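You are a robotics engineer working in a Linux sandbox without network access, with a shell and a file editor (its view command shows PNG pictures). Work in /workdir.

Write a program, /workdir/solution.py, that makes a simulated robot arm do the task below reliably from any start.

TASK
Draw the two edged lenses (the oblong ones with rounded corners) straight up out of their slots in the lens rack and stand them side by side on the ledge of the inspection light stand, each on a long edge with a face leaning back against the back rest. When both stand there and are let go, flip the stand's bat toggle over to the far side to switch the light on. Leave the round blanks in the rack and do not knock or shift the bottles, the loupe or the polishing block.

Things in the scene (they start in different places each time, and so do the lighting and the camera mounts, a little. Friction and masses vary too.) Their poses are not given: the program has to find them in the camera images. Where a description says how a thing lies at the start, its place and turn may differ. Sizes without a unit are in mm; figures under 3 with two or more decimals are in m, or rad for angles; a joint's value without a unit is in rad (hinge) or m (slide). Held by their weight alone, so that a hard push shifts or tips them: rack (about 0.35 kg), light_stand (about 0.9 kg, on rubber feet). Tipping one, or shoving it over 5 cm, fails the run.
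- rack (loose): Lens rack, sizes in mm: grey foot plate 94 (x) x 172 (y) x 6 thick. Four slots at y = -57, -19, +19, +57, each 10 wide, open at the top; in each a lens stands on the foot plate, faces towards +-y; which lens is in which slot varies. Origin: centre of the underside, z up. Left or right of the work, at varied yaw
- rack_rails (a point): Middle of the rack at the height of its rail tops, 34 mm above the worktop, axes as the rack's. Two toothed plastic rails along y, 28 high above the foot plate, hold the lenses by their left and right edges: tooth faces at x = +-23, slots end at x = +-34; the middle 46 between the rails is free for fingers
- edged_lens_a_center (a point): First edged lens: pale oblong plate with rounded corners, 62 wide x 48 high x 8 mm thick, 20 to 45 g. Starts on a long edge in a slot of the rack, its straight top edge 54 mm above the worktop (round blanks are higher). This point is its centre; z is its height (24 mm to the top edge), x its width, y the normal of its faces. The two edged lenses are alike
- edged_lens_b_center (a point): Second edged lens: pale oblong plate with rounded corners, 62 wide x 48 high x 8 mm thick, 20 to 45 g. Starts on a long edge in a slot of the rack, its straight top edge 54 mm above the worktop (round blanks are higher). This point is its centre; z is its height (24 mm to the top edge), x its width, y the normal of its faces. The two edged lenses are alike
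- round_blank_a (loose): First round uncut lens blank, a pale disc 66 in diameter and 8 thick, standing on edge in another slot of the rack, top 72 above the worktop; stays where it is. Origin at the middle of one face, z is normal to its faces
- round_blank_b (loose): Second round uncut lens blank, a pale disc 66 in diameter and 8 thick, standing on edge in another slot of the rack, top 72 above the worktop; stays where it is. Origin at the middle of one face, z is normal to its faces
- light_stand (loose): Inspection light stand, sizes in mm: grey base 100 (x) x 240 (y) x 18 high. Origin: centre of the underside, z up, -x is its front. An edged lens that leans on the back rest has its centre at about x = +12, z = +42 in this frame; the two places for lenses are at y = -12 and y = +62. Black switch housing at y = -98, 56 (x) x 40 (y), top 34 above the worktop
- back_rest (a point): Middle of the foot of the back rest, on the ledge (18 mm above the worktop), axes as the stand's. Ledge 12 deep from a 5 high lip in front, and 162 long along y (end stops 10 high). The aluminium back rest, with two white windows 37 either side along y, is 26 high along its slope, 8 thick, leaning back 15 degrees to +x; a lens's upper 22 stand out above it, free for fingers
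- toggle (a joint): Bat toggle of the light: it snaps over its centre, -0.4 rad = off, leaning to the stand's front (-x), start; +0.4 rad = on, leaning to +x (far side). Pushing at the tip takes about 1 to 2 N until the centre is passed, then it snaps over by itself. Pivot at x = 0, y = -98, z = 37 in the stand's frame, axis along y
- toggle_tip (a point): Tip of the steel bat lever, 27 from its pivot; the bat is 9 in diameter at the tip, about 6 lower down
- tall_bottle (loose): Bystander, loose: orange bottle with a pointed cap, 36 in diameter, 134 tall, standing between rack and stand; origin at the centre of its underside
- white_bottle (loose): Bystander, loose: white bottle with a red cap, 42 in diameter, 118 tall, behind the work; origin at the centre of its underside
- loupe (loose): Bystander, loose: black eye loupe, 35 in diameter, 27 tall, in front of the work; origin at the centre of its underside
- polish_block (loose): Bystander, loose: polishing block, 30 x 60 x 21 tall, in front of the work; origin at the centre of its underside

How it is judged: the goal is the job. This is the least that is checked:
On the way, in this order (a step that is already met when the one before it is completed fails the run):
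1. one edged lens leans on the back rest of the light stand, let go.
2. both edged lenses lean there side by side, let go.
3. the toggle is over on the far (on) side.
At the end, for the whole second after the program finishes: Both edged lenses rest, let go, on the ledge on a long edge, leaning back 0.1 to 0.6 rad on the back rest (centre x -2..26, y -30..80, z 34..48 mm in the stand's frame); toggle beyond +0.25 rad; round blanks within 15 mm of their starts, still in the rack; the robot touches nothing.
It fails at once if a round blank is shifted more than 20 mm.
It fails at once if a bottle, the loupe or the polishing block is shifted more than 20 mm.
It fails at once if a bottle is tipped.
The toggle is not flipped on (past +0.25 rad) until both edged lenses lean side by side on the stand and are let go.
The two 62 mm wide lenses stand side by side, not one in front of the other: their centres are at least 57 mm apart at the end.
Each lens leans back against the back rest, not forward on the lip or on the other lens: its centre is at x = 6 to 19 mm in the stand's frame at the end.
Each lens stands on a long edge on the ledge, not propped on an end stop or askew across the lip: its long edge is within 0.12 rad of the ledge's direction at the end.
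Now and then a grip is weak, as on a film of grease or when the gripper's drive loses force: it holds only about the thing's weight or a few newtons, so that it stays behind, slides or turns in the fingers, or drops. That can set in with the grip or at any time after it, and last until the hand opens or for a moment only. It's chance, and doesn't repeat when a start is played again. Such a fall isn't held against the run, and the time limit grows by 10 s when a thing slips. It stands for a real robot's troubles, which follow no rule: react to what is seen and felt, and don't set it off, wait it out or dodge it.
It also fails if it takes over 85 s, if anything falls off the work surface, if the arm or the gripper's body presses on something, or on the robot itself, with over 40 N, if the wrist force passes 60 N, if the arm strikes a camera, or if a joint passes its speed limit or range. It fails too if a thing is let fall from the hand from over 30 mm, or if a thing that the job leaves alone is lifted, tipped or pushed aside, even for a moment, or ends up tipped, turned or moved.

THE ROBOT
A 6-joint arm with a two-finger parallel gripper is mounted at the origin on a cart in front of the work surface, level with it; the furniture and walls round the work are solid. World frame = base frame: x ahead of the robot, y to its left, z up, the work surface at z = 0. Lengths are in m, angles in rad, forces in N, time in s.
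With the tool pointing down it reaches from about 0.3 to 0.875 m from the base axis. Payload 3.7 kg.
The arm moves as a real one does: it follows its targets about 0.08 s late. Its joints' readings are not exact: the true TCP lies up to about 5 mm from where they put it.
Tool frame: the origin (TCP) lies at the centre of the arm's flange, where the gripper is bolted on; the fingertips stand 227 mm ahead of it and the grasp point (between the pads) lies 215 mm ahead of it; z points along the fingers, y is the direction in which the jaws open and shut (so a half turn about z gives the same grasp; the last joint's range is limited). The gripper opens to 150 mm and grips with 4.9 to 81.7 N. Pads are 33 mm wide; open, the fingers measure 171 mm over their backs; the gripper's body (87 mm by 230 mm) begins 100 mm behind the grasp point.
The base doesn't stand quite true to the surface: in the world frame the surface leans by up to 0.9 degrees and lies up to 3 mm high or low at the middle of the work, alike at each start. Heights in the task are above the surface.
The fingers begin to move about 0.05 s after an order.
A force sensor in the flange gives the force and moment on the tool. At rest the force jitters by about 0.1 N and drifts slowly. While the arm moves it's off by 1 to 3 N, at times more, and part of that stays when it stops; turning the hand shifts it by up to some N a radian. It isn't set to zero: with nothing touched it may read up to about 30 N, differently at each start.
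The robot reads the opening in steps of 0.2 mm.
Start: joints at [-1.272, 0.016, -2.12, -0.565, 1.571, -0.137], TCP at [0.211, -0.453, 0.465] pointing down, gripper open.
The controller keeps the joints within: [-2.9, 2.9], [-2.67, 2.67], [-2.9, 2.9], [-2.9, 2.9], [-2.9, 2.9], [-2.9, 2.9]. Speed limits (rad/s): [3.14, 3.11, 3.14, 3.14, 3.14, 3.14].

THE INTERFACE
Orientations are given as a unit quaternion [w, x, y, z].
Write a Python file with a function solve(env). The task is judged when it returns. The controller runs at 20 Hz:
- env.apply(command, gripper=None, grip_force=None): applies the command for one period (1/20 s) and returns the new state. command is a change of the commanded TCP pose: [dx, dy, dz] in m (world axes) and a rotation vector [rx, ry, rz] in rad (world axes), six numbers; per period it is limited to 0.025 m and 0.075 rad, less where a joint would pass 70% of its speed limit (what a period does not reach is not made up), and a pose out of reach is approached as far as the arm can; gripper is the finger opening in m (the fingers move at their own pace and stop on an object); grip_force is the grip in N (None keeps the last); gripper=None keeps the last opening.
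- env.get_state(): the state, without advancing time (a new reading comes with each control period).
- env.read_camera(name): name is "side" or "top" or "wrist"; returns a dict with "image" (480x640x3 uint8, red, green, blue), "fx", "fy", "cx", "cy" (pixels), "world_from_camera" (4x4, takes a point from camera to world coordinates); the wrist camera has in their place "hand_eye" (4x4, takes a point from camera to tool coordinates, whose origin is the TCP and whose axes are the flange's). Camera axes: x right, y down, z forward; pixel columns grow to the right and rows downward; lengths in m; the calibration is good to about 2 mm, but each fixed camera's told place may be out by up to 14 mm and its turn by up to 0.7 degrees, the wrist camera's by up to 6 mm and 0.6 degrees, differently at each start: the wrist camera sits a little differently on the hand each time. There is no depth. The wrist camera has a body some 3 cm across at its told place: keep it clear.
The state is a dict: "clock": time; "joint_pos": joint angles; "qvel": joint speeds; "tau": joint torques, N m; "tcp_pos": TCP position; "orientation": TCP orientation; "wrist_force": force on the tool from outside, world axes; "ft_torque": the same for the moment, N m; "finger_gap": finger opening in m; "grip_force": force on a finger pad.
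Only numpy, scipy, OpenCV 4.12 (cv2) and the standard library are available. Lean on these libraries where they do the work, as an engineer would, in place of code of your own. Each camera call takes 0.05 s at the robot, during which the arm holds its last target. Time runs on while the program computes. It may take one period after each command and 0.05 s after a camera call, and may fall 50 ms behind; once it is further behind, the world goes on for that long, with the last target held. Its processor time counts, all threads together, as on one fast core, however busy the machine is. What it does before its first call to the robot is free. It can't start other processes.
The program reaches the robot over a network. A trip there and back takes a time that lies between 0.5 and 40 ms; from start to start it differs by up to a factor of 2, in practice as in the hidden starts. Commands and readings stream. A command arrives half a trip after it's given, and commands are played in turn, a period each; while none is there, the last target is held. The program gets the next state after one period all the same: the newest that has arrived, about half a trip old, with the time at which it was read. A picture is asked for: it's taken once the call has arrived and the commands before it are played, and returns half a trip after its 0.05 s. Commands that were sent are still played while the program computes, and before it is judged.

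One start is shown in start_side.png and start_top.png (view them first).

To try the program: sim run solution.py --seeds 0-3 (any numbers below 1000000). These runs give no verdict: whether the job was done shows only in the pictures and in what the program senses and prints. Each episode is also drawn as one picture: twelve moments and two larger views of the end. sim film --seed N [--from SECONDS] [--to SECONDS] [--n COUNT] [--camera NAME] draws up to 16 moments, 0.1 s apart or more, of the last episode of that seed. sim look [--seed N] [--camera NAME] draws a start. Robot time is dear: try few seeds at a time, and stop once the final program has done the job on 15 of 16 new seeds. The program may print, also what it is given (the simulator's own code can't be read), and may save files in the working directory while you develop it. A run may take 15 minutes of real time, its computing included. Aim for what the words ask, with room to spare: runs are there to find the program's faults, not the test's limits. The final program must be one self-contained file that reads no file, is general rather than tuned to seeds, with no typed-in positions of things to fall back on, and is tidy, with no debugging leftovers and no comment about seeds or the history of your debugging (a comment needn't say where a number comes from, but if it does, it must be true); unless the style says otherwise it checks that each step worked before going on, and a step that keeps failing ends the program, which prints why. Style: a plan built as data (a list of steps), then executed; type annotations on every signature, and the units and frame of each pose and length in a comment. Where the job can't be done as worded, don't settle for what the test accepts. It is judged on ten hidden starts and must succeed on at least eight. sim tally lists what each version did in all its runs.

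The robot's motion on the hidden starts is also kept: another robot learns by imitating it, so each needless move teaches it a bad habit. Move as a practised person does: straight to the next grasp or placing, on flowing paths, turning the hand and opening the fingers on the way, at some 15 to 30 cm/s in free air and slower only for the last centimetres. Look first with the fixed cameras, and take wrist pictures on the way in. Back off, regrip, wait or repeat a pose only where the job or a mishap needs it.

View /workdir/start_side.png

View /workdir/start_top.png

```bash
cd /workdir; ls -la; sim --help; sim run --help; sim look --help; sim film --help; nproc; python3 -V
```

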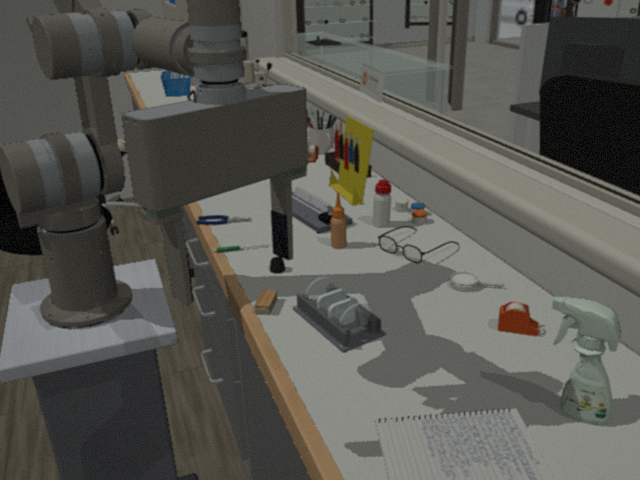

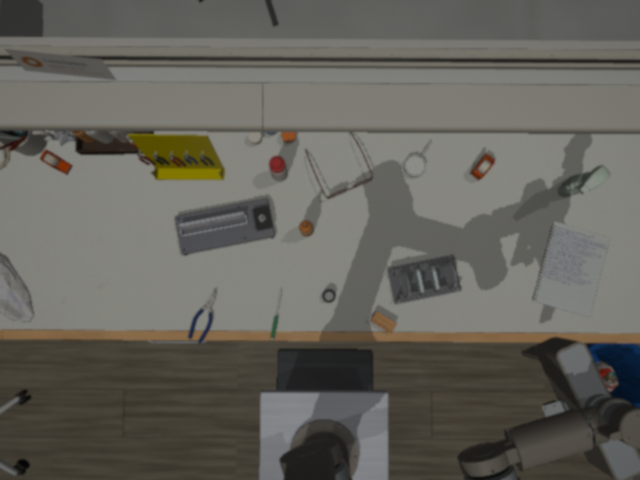

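```text
total 784
drwxr-xr-x  3 agent agent   4096 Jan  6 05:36 .
drwxr-xr-x 23 root  root    4096 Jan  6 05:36 ..
drwxr-xr-x  2 agent agent   4096 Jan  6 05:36 pics
-rw-r--r--  1 agent agent 527536 Jan  1  1970 start_side.png
-rw-r--r--  1 agent agent 259014 Jan  1  1970 start_top.png
usage: sim [-h] {run,look,film,tally} ...

positional arguments:
  {run,look,film,tally}

options:
  -h, --help            show this help message and exit
usage: sim run [-h] [--seeds SEEDS] [--film] program

positional arguments:
  program

options:
  -h, --help     show this help message and exit
  --seeds SEEDS
  --film
usage: sim look [-h] [--seed SEED] [--camera CAMERA]

options:
  -h, --help       show this help message and exit
  --seed SEED
  --camera CAMERA
usage: sim film [-h] [--seed SEED] [--from START] [--to STOP] [--n N]
                [--camera CAMERA]

options:
  -h, --help       show this help message and exit
  --seed SEED
  --from START
  --to STOP
  --n N
  --camera CAMERA
4
Python 3.13.15
```

```bash
cd /workdir; ls pics; for s in 1 2 3; do sim look --seed $s; done; sim look --seed 1 --camera wrist; ls pics; sim tally; python3 -c "import matplotlib" ; pip list 2>/dev/null
```

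```text
picture: /workdir/pics/look_1.png
picture: /workdir/pics/look_2.png
picture: /workdir/pics/look_3.png
picture: /workdir/pics/look_4.png
look_1.png
look_2.png
look_3.png
look_4.png
no runs yet
Traceback (most recent call last):
  File "<string>", line 1, in <module>
    import matplotlib
ModuleNotFoundError: No module named 'matplotlib'
```

View /workdir/pics/look_1.png

View /workdir/pics/look_2.png

View /workdir/pics/look_3.png

View /workdir/pics/look_4.png

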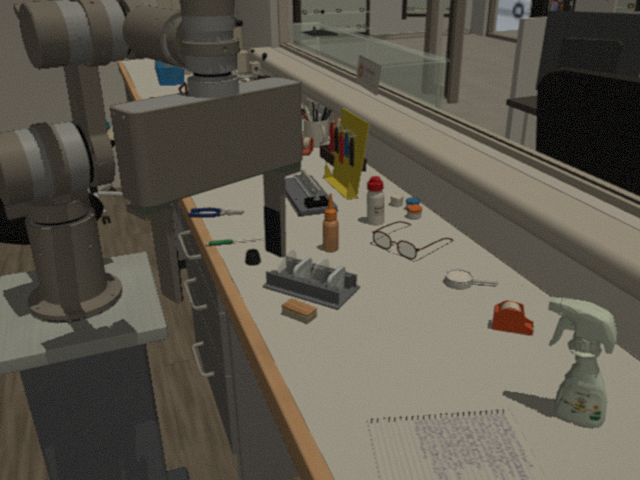

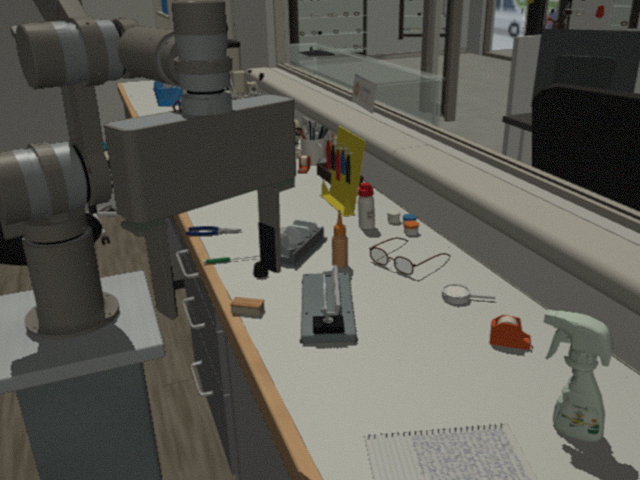

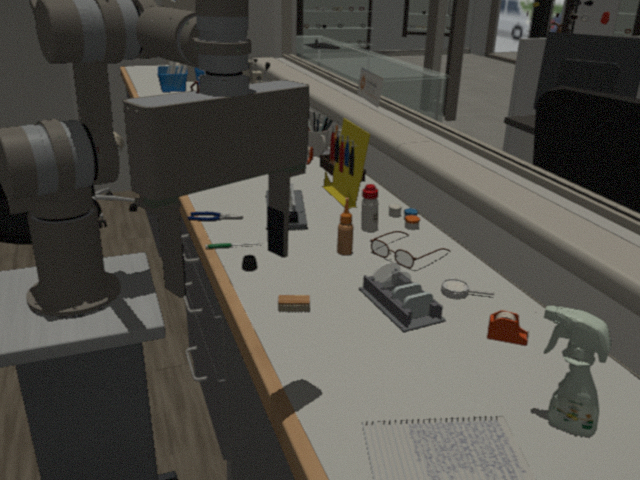

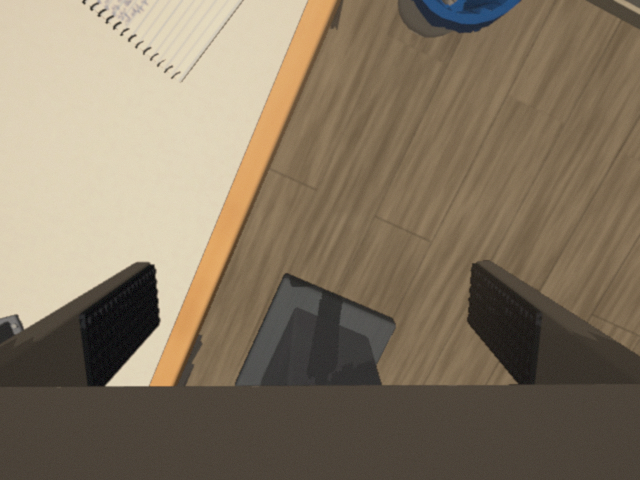

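```bash
cd /workdir; mkdir -p data; cat > probe0.py <<'E'
import numpy as np, pickle, os, time
def solve(env):
    d={'state':env.get_state()}
    for n in ('top','side','wrist'): d[n]=env.read_camera(n)
    d['top2']=env.read_camera('top')
    k=len([f for f in os.listdir('/workdir/data') if f.startswith('s0_')])
    pickle.dump(d,open('/workdir/data/s0_%d_%d.pkl'%(k,time.time_ns()%100000),'wb'))
    np.set_printoptions(precision=4,suppress=True)
    print(d['state'])
    for n in ('top','side','wrist'): print(n,{a:b for a,b in d[n].items() if a!='image'})
E
time sim run probe0.py --seeds 0-1; ls data pics
```

```text
seed 0: ran (1.61 s)
  peaks (forces smoothed over 0.04 s; joint_speed as a share of its limit): {'wrist_N': 0.02, 'joint_speed': 0.0}
  printed:
    {'clock': 0.0, 'joint_pos': array([-1.2718,  0.0164, -2.1205, -0.5643,  1.5708, -0.1368]), 'qvel': array([ 0.001 , -0.0006, -0.002 , -0.0009, -0.0015, -0.    ]), 'tau': array([ -0.257 , -17.1301,  16.8336,  -4.8023,  -0.0341,   0.0107]), 'tcp_pos': array([ 0.211 , -0.4531,  0.4647]), 'orientation': array([-0.0006,  0.8432, -0.5375, -0.0007]), 'wrist_force': array([ 2.5016,  4.1634, -6.9325]), 'ft_torque': array([ 0.1335, -0.021 ,  0.037 ]), 'grip_force': 0.0, 'finger_gap': 0.149919}
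    top {'fx': 543.4168534424954, 'fy': 543.4168534424954, 'cx': 325.7716595127772, 'cy': 243.76419972090247, 'world_from_camera': array([[-0.003 , -0.9975,  0.0713,  0.4392],
           [-1.    ,  0.0035,  0.0074,  0.0045],
           [-0.0077, -0.0713, -0.9974,  1.3831],
           [ 0.    ,  0.    ,  0.    ,  1.    ]])}
    side {'fx': 607.7853449729014, 'fy': 607.7853449729014, 'cx': 323.99936451297566, 'cy': 233.33062598636278, 'world_from_camera': array([[ 0.9266, -0.1634,  0.3388,  0.066 ],
           [-0.3756, -0.3567,  0.8554, -1.1325],
           [-0.0189, -0.9198, -0.3919,  0.5796],
           [ 0.    ,  0.    ,  0.    ,  1.    ]])}
    wrist {'fx': 444.1507793404471, 'fy': 444.1507793404471, 'cx': 320.37144654729303, 'cy': 239.54958662775184, 'hand_eye': array([[-0.0007, -0.9767, -0.2145,  0.07  ],
           [ 1.    , -0.0007, -0.0003, -0.001 ],
           [ 0.0001, -0.2145,  0.9767,  0.0201],
           [ 0.    ,  0.    ,  0.    ,  1.    ]])}
seed 1: ran (1.61 s)
  peaks (forces smoothed over 0.04 s; joint_speed as a share of its limit): {'wrist_N': 0.02, 'joint_speed': 0.0}
  printed:
    {'clock': 0.0, 'joint_pos': array([-1.2718,  0.0164, -2.1205, -0.5643,  1.5708, -0.1368]), 'qvel': array([-0.0003,  0.0004, -0.0017, -0.0001,  0.0023,  0.0017]), 'tau': array([ -0.251 , -17.1666,  16.8474,  -4.7982,  -0.0033,   0.0255]), 'tcp_pos': array([ 0.211 , -0.4531,  0.4647]), 'orientation': array([-0.0006,  0.8432, -0.5375, -0.0007]), 'wrist_force': array([ 0.4419, -4.4288, -1.8   ]), 'ft_torque': array([0.0212, 0.011 , 0.0024]), 'grip_force': 0.0, 'finger_gap': 0.149919}
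    top {'fx': 543.4168534424954, 'fy': 543.4168534424954, 'cx': 325.7716595127772, 'cy': 243.76419972090247, 'world_from_camera': array([[-0.019 , -0.9987,  0.0474,  0.4292],
           [-0.9998,  0.0193,  0.0072, -0.0031],
           [-0.0081, -0.0473, -0.9988,  1.3721],
           [ 0.    ,  0.    ,  0.    ,  1.    ]])}
    side {'fx': 607.7853449729014, 'fy': 607.7853449729014, 'cx': 323.99936451297566, 'cy': 233.33062598636278, 'world_from_camera': array([[ 0.9305, -0.1584,  0.3302,  0.0835],
           [-0.3662, -0.3952,  0.8424, -1.1285],
           [-0.003 , -0.9048, -0.4258,  0.604 ],
           [ 0.    ,  0.    ,  0.    ,  1.    ]])}
    wrist {'fx': 444.1507793404471, 'fy': 444.1507793404471, 'cx': 320.37144654729303, 'cy': 239.54958662775184, 'hand_eye': array([[-0.0007, -0.9767, -0.2145,  0.07  ],
           [ 1.    , -0.0007, -0.0003, -0.001 ],
           [ 0.0001, -0.2145,  0.9767,  0.0201],
           [ 0.    ,  0.    ,  0.    ,  1.    ]])}
2 run
data:
s0_0_8560.pkl
s0_1_90402.pkl

pics:
look_1.png
look_2.png
look_3.png
look_4.png

real	0m6.063s
user	0m0.016s
sys	0m0.012s
```

```bash
cd /workdir; for s in 2 3 4 5 6 7 8 9 10 11 12 13; do sim look --seed $s --camera top; done; ls pics; python3 -c "
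import cv2,numpy as np
ims=[cv2.imread(f'pics/look_{i}.png') for i in range(5,17)]
print(ims[0].shape)
c=[i[110:360,140:520] for i in ims]
cv2.imwrite('m.png',cv2.resize(np.vstack([np.hstack(c[i*3:i*3+3]) for i in range(4)]),None,fx=1.5,fy=1.5,interpolation=cv2.INTER_CUBIC))"
```

View /workdir/m.png

```text
picture: /workdir/pics/look_5.png
picture: /workdir/pics/look_6.png
picture: /workdir/pics/look_7.png
picture: /workdir/pics/look_8.png
picture: /workdir/pics/look_9.png
picture: /workdir/pics/look_10.png
picture: /workdir/pics/look_11.png
picture: /workdir/pics/look_12.png
picture: /workdir/pics/look_13.png
picture: /workdir/pics/look_14.png
picture: /workdir/pics/look_15.png
picture: /workdir/pics/look_16.png
look_1.png
look_10.png
look_11.png
look_12.png
look_13.png
look_14.png
look_15.png
look_16.png
look_2.png
look_3.png
look_4.png
look_5.png
look_6.png
look_7.png
look_8.png
look_9.png
(480, 640, 3)
```

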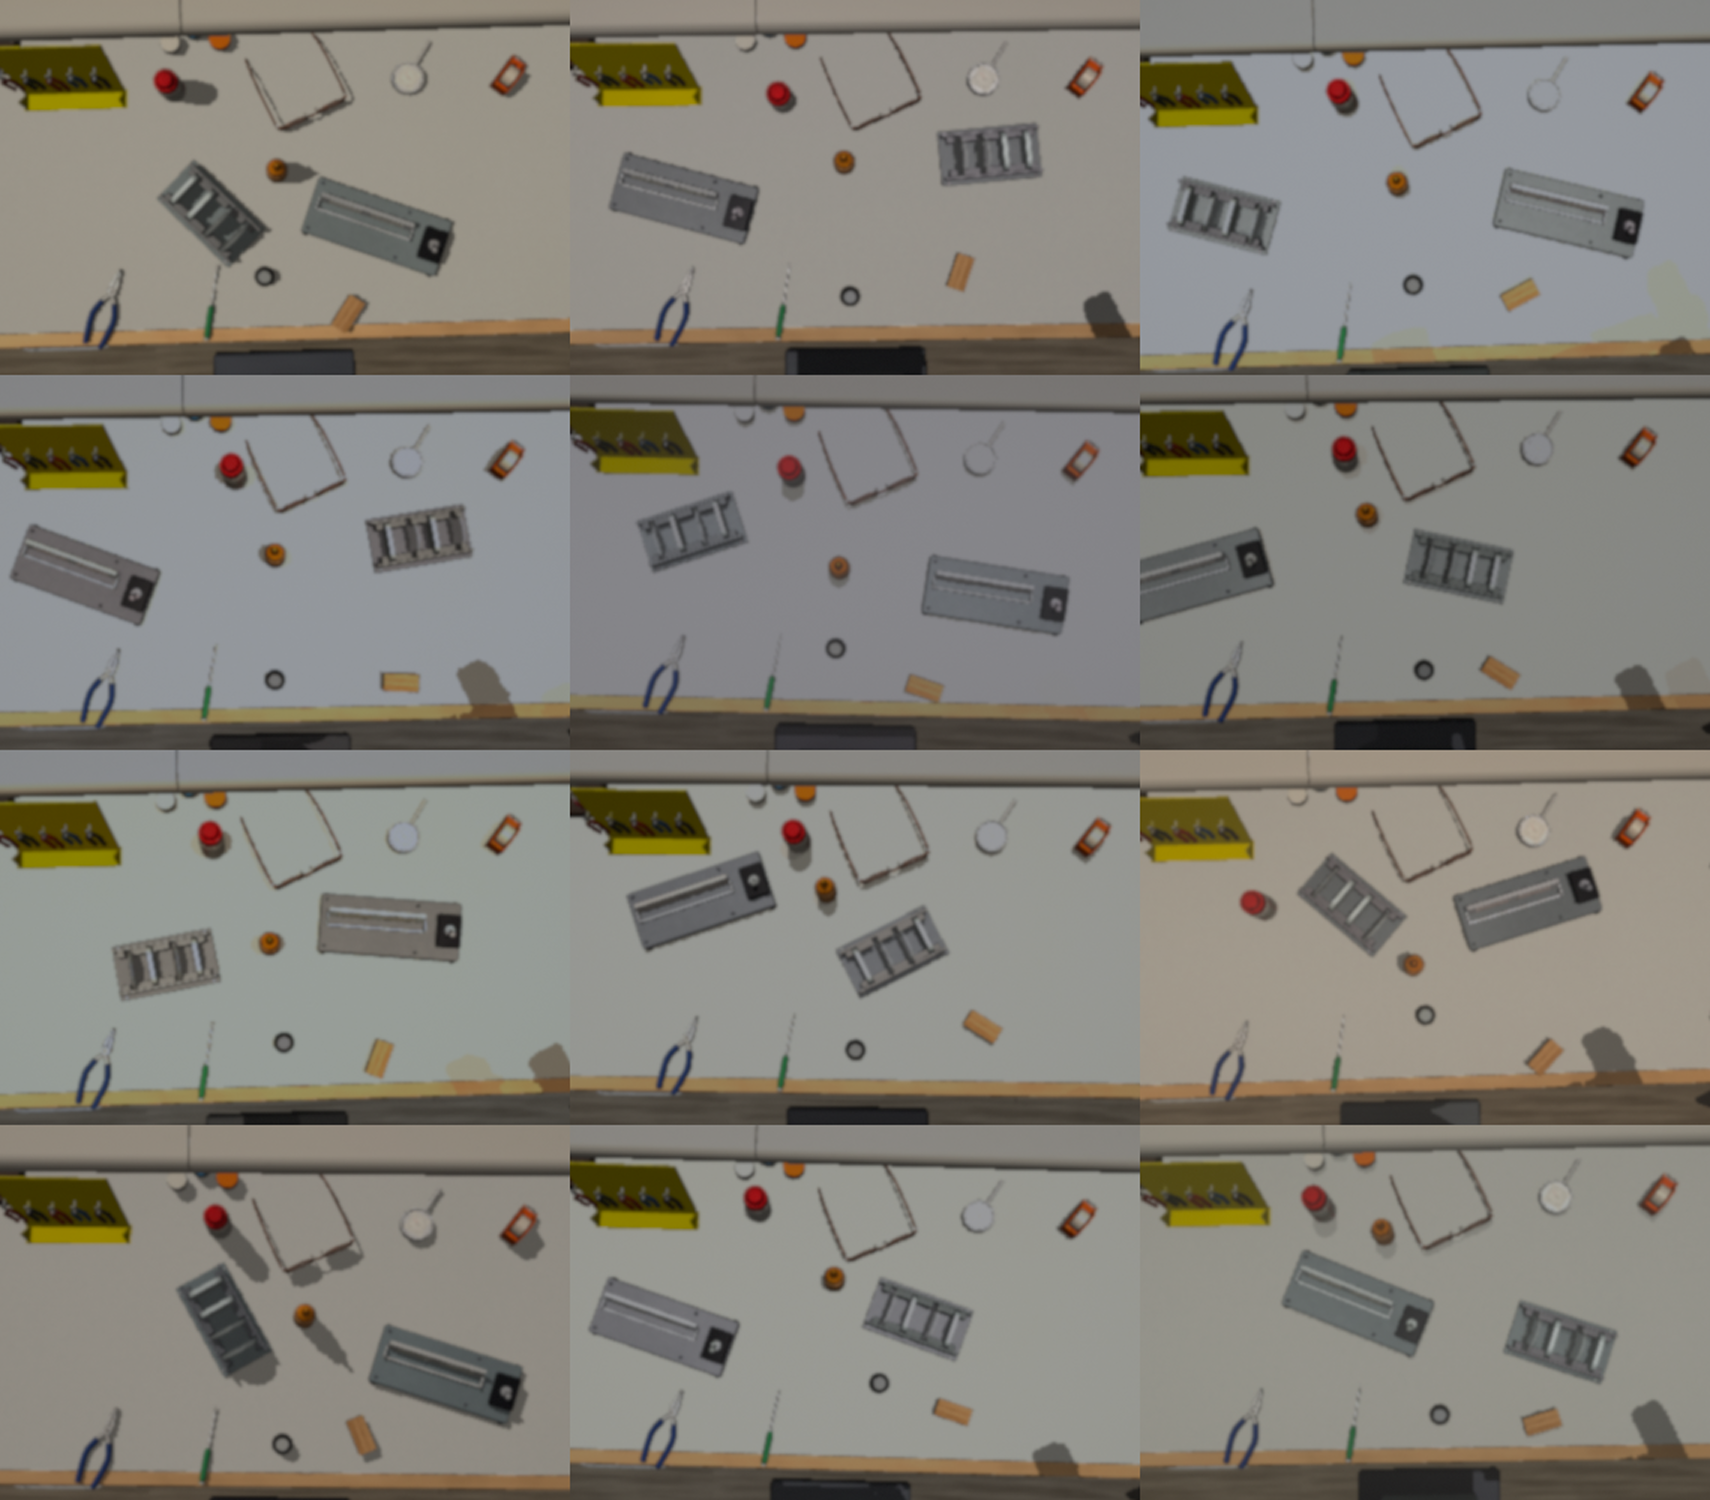

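```bash
cd /workdir; cat > coarse.py <<'E'
import numpy as np, cv2
CELL=0.0025
def plan_view(cam, img, centre, yaw, shape, z):
    c,s=np.cos(yaw),np.sin(yaw)
    h,w=shape
    # column -> local y, row -> local x
    A=np.array([[-s*CELL,c*CELL,0],[c*CELL,s*CELL,0],[0,0,z],[0,0,1.]])
    A[:2,2]=centre-A[:2,:2]@[(w-1)/2,(h-1)/2]
    K=np.array([[cam['fx'],0,cam['cx']],[0,cam['fy'],cam['cy']],[0,0,1]])
    H=K@np.linalg.inv(cam['world_from_camera'])[:3]@A
    return cv2.warpPerspective(img,H,(w,h),flags=cv2.INTER_LINEAR|cv2.WARP_INVERSE_MAP,borderMode=cv2.BORDER_REPLICATE),A
def shift(a,dr,dc):
    return np.roll(a,(-dr,-dc),(0,1))
def find(cam,size,z,yaws,housing,avoid=None):
    g=np.log(cv2.cvtColor(cam['image'],cv2.COLOR_RGB2GRAY).astype(np.float32)+8)
    best=(-9,)
    for yaw in yaws:
        c,s=abs(np.cos(yaw)),abs(np.sin(yaw))
        shape=(int((0.4*c+0.9*s+size[0])/CELL)+8,int((0.9*c+0.4*s+size[1])/CELL)+8)
        v,A=plan_view(cam,g,np.array([0.52,0]),yaw,shape,z)
        hr,hc=int(round(size[0]/2/CELL)),int(round(size[1]/2/CELL))
        gr=cv2.blur(np.clip(cv2.Sobel(v,-1,0,1)/4,-.15,.15),(2*hc-3,1))
        gc=cv2.blur(np.clip(cv2.Sobel(v,-1,1,0)/4,-.15,.15),(1,2*hr-3))
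        sides=[shift(gr,hr,0),-shift(gr,-hr,0),shift(gc,0,hc),-shift(gc,0,-hc)]
        sc=sum(sides)/4+np.minimum.reduce(sides)
        if housing:
            d=cv2.blur(v,(13,19))
            sc+=np.clip(shift(d,0,10)-shift(d,0,-39),-.3,.3)*.5
        R,C=np.ogrid[:shape[0],:shape[1]]
        X=(A[0,0]*C+A[0,2]).astype('f')+(A[0,1]*R).astype('f');Y=(A[1,0]*C+A[1,2]).astype('f')+(A[1,1]*R).astype('f')
        sc[(abs(X-.52)>.2)|(abs(Y)>.45)]=-9
        if avoid is not None: sc[np.hypot(X-avoid[0],Y-avoid[1])<.12]=-9
        r,c=np.unravel_index(sc.argmax(),shape)
        if sc[r,c]>best[0]: best=(sc[r,c],X[r,c],Y[r,c],yaw)
    return np.array(best)
def both(cam):
    st=find(cam,(.1,.24),.012,np.radians(np.arange(-45,46,3)),True)
    rk=find(cam,(.094,.172),.006,np.radians(np.arange(-90,90,3)),False,st[1:3])
    return st,rk
if __name__=='__main__':
    import pickle,glob,time
    cam=pickle.load(open(glob.glob('data/s0_0*')[0],'rb'))['top']
    np.set_printoptions(precision=3,suppress=True)
    for f in ['start_top.png']+[f'pics/look_{i}.png' for i in range(5,17)]:
        cam['image']=cv2.imread(f)[...,::-1].copy()
        t=time.time();print(f,*both(cam),time.time()-t)
E
python3 coarse.py
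```

```text
start_top.png [0.429 0.543 0.261 0.157] [ 0.299  0.401 -0.237  0.157] 0.28588271141052246
pics/look_5.png [ 0.447  0.448 -0.157 -0.367] [ 0.299  0.477  0.119 -0.785] 0.2582988739013672
pics/look_6.png [ 0.445  0.505  0.283 -0.262] [ 0.299  0.568 -0.229  0.052] 0.25794243812561035
pics/look_7.png [ 0.427  0.469 -0.24  -0.262] [ 0.257  0.476  0.334 -0.314] 0.25867748260498047
pics/look_8.png [ 0.45   0.504  0.33  -0.367] [ 0.298  0.554 -0.228  0.157] 0.2518799304962158
pics/look_9.png [ 0.42   0.459 -0.235 -0.157] [0.292 0.575 0.269 0.314] 0.26319026947021484
pics/look_10.png [0.399 0.501 0.381 0.262] [ 0.298  0.509 -0.059 -0.262] 0.2721517086029053
pics/look_11.png [ 0.449  0.53  -0.178 -0.105] [0.298 0.476 0.196 0.157] 0.2949240207672119
pics/look_12.png [0.448 0.583 0.252 0.314] [ 0.3    0.492 -0.066  0.471] 0.3211979866027832
pics/look_13.png [ 0.443  0.57  -0.176  0.262] [ 0.297  0.574  0.12  -0.733] 0.3159928321838379
pics/look_14.png [ 0.436  0.407 -0.268 -0.314] [ 0.3    0.505  0.099 -1.1  ] 0.31617164611816406
pics/look_15.png [ 0.45   0.498  0.316 -0.367] [ 0.286  0.503 -0.107 -0.367] 0.314267635345459
pics/look_16.png [ 0.441  0.534  0.109 -0.419] [ 0.298  0.464 -0.228 -0.314] 0.2797377109527588
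```

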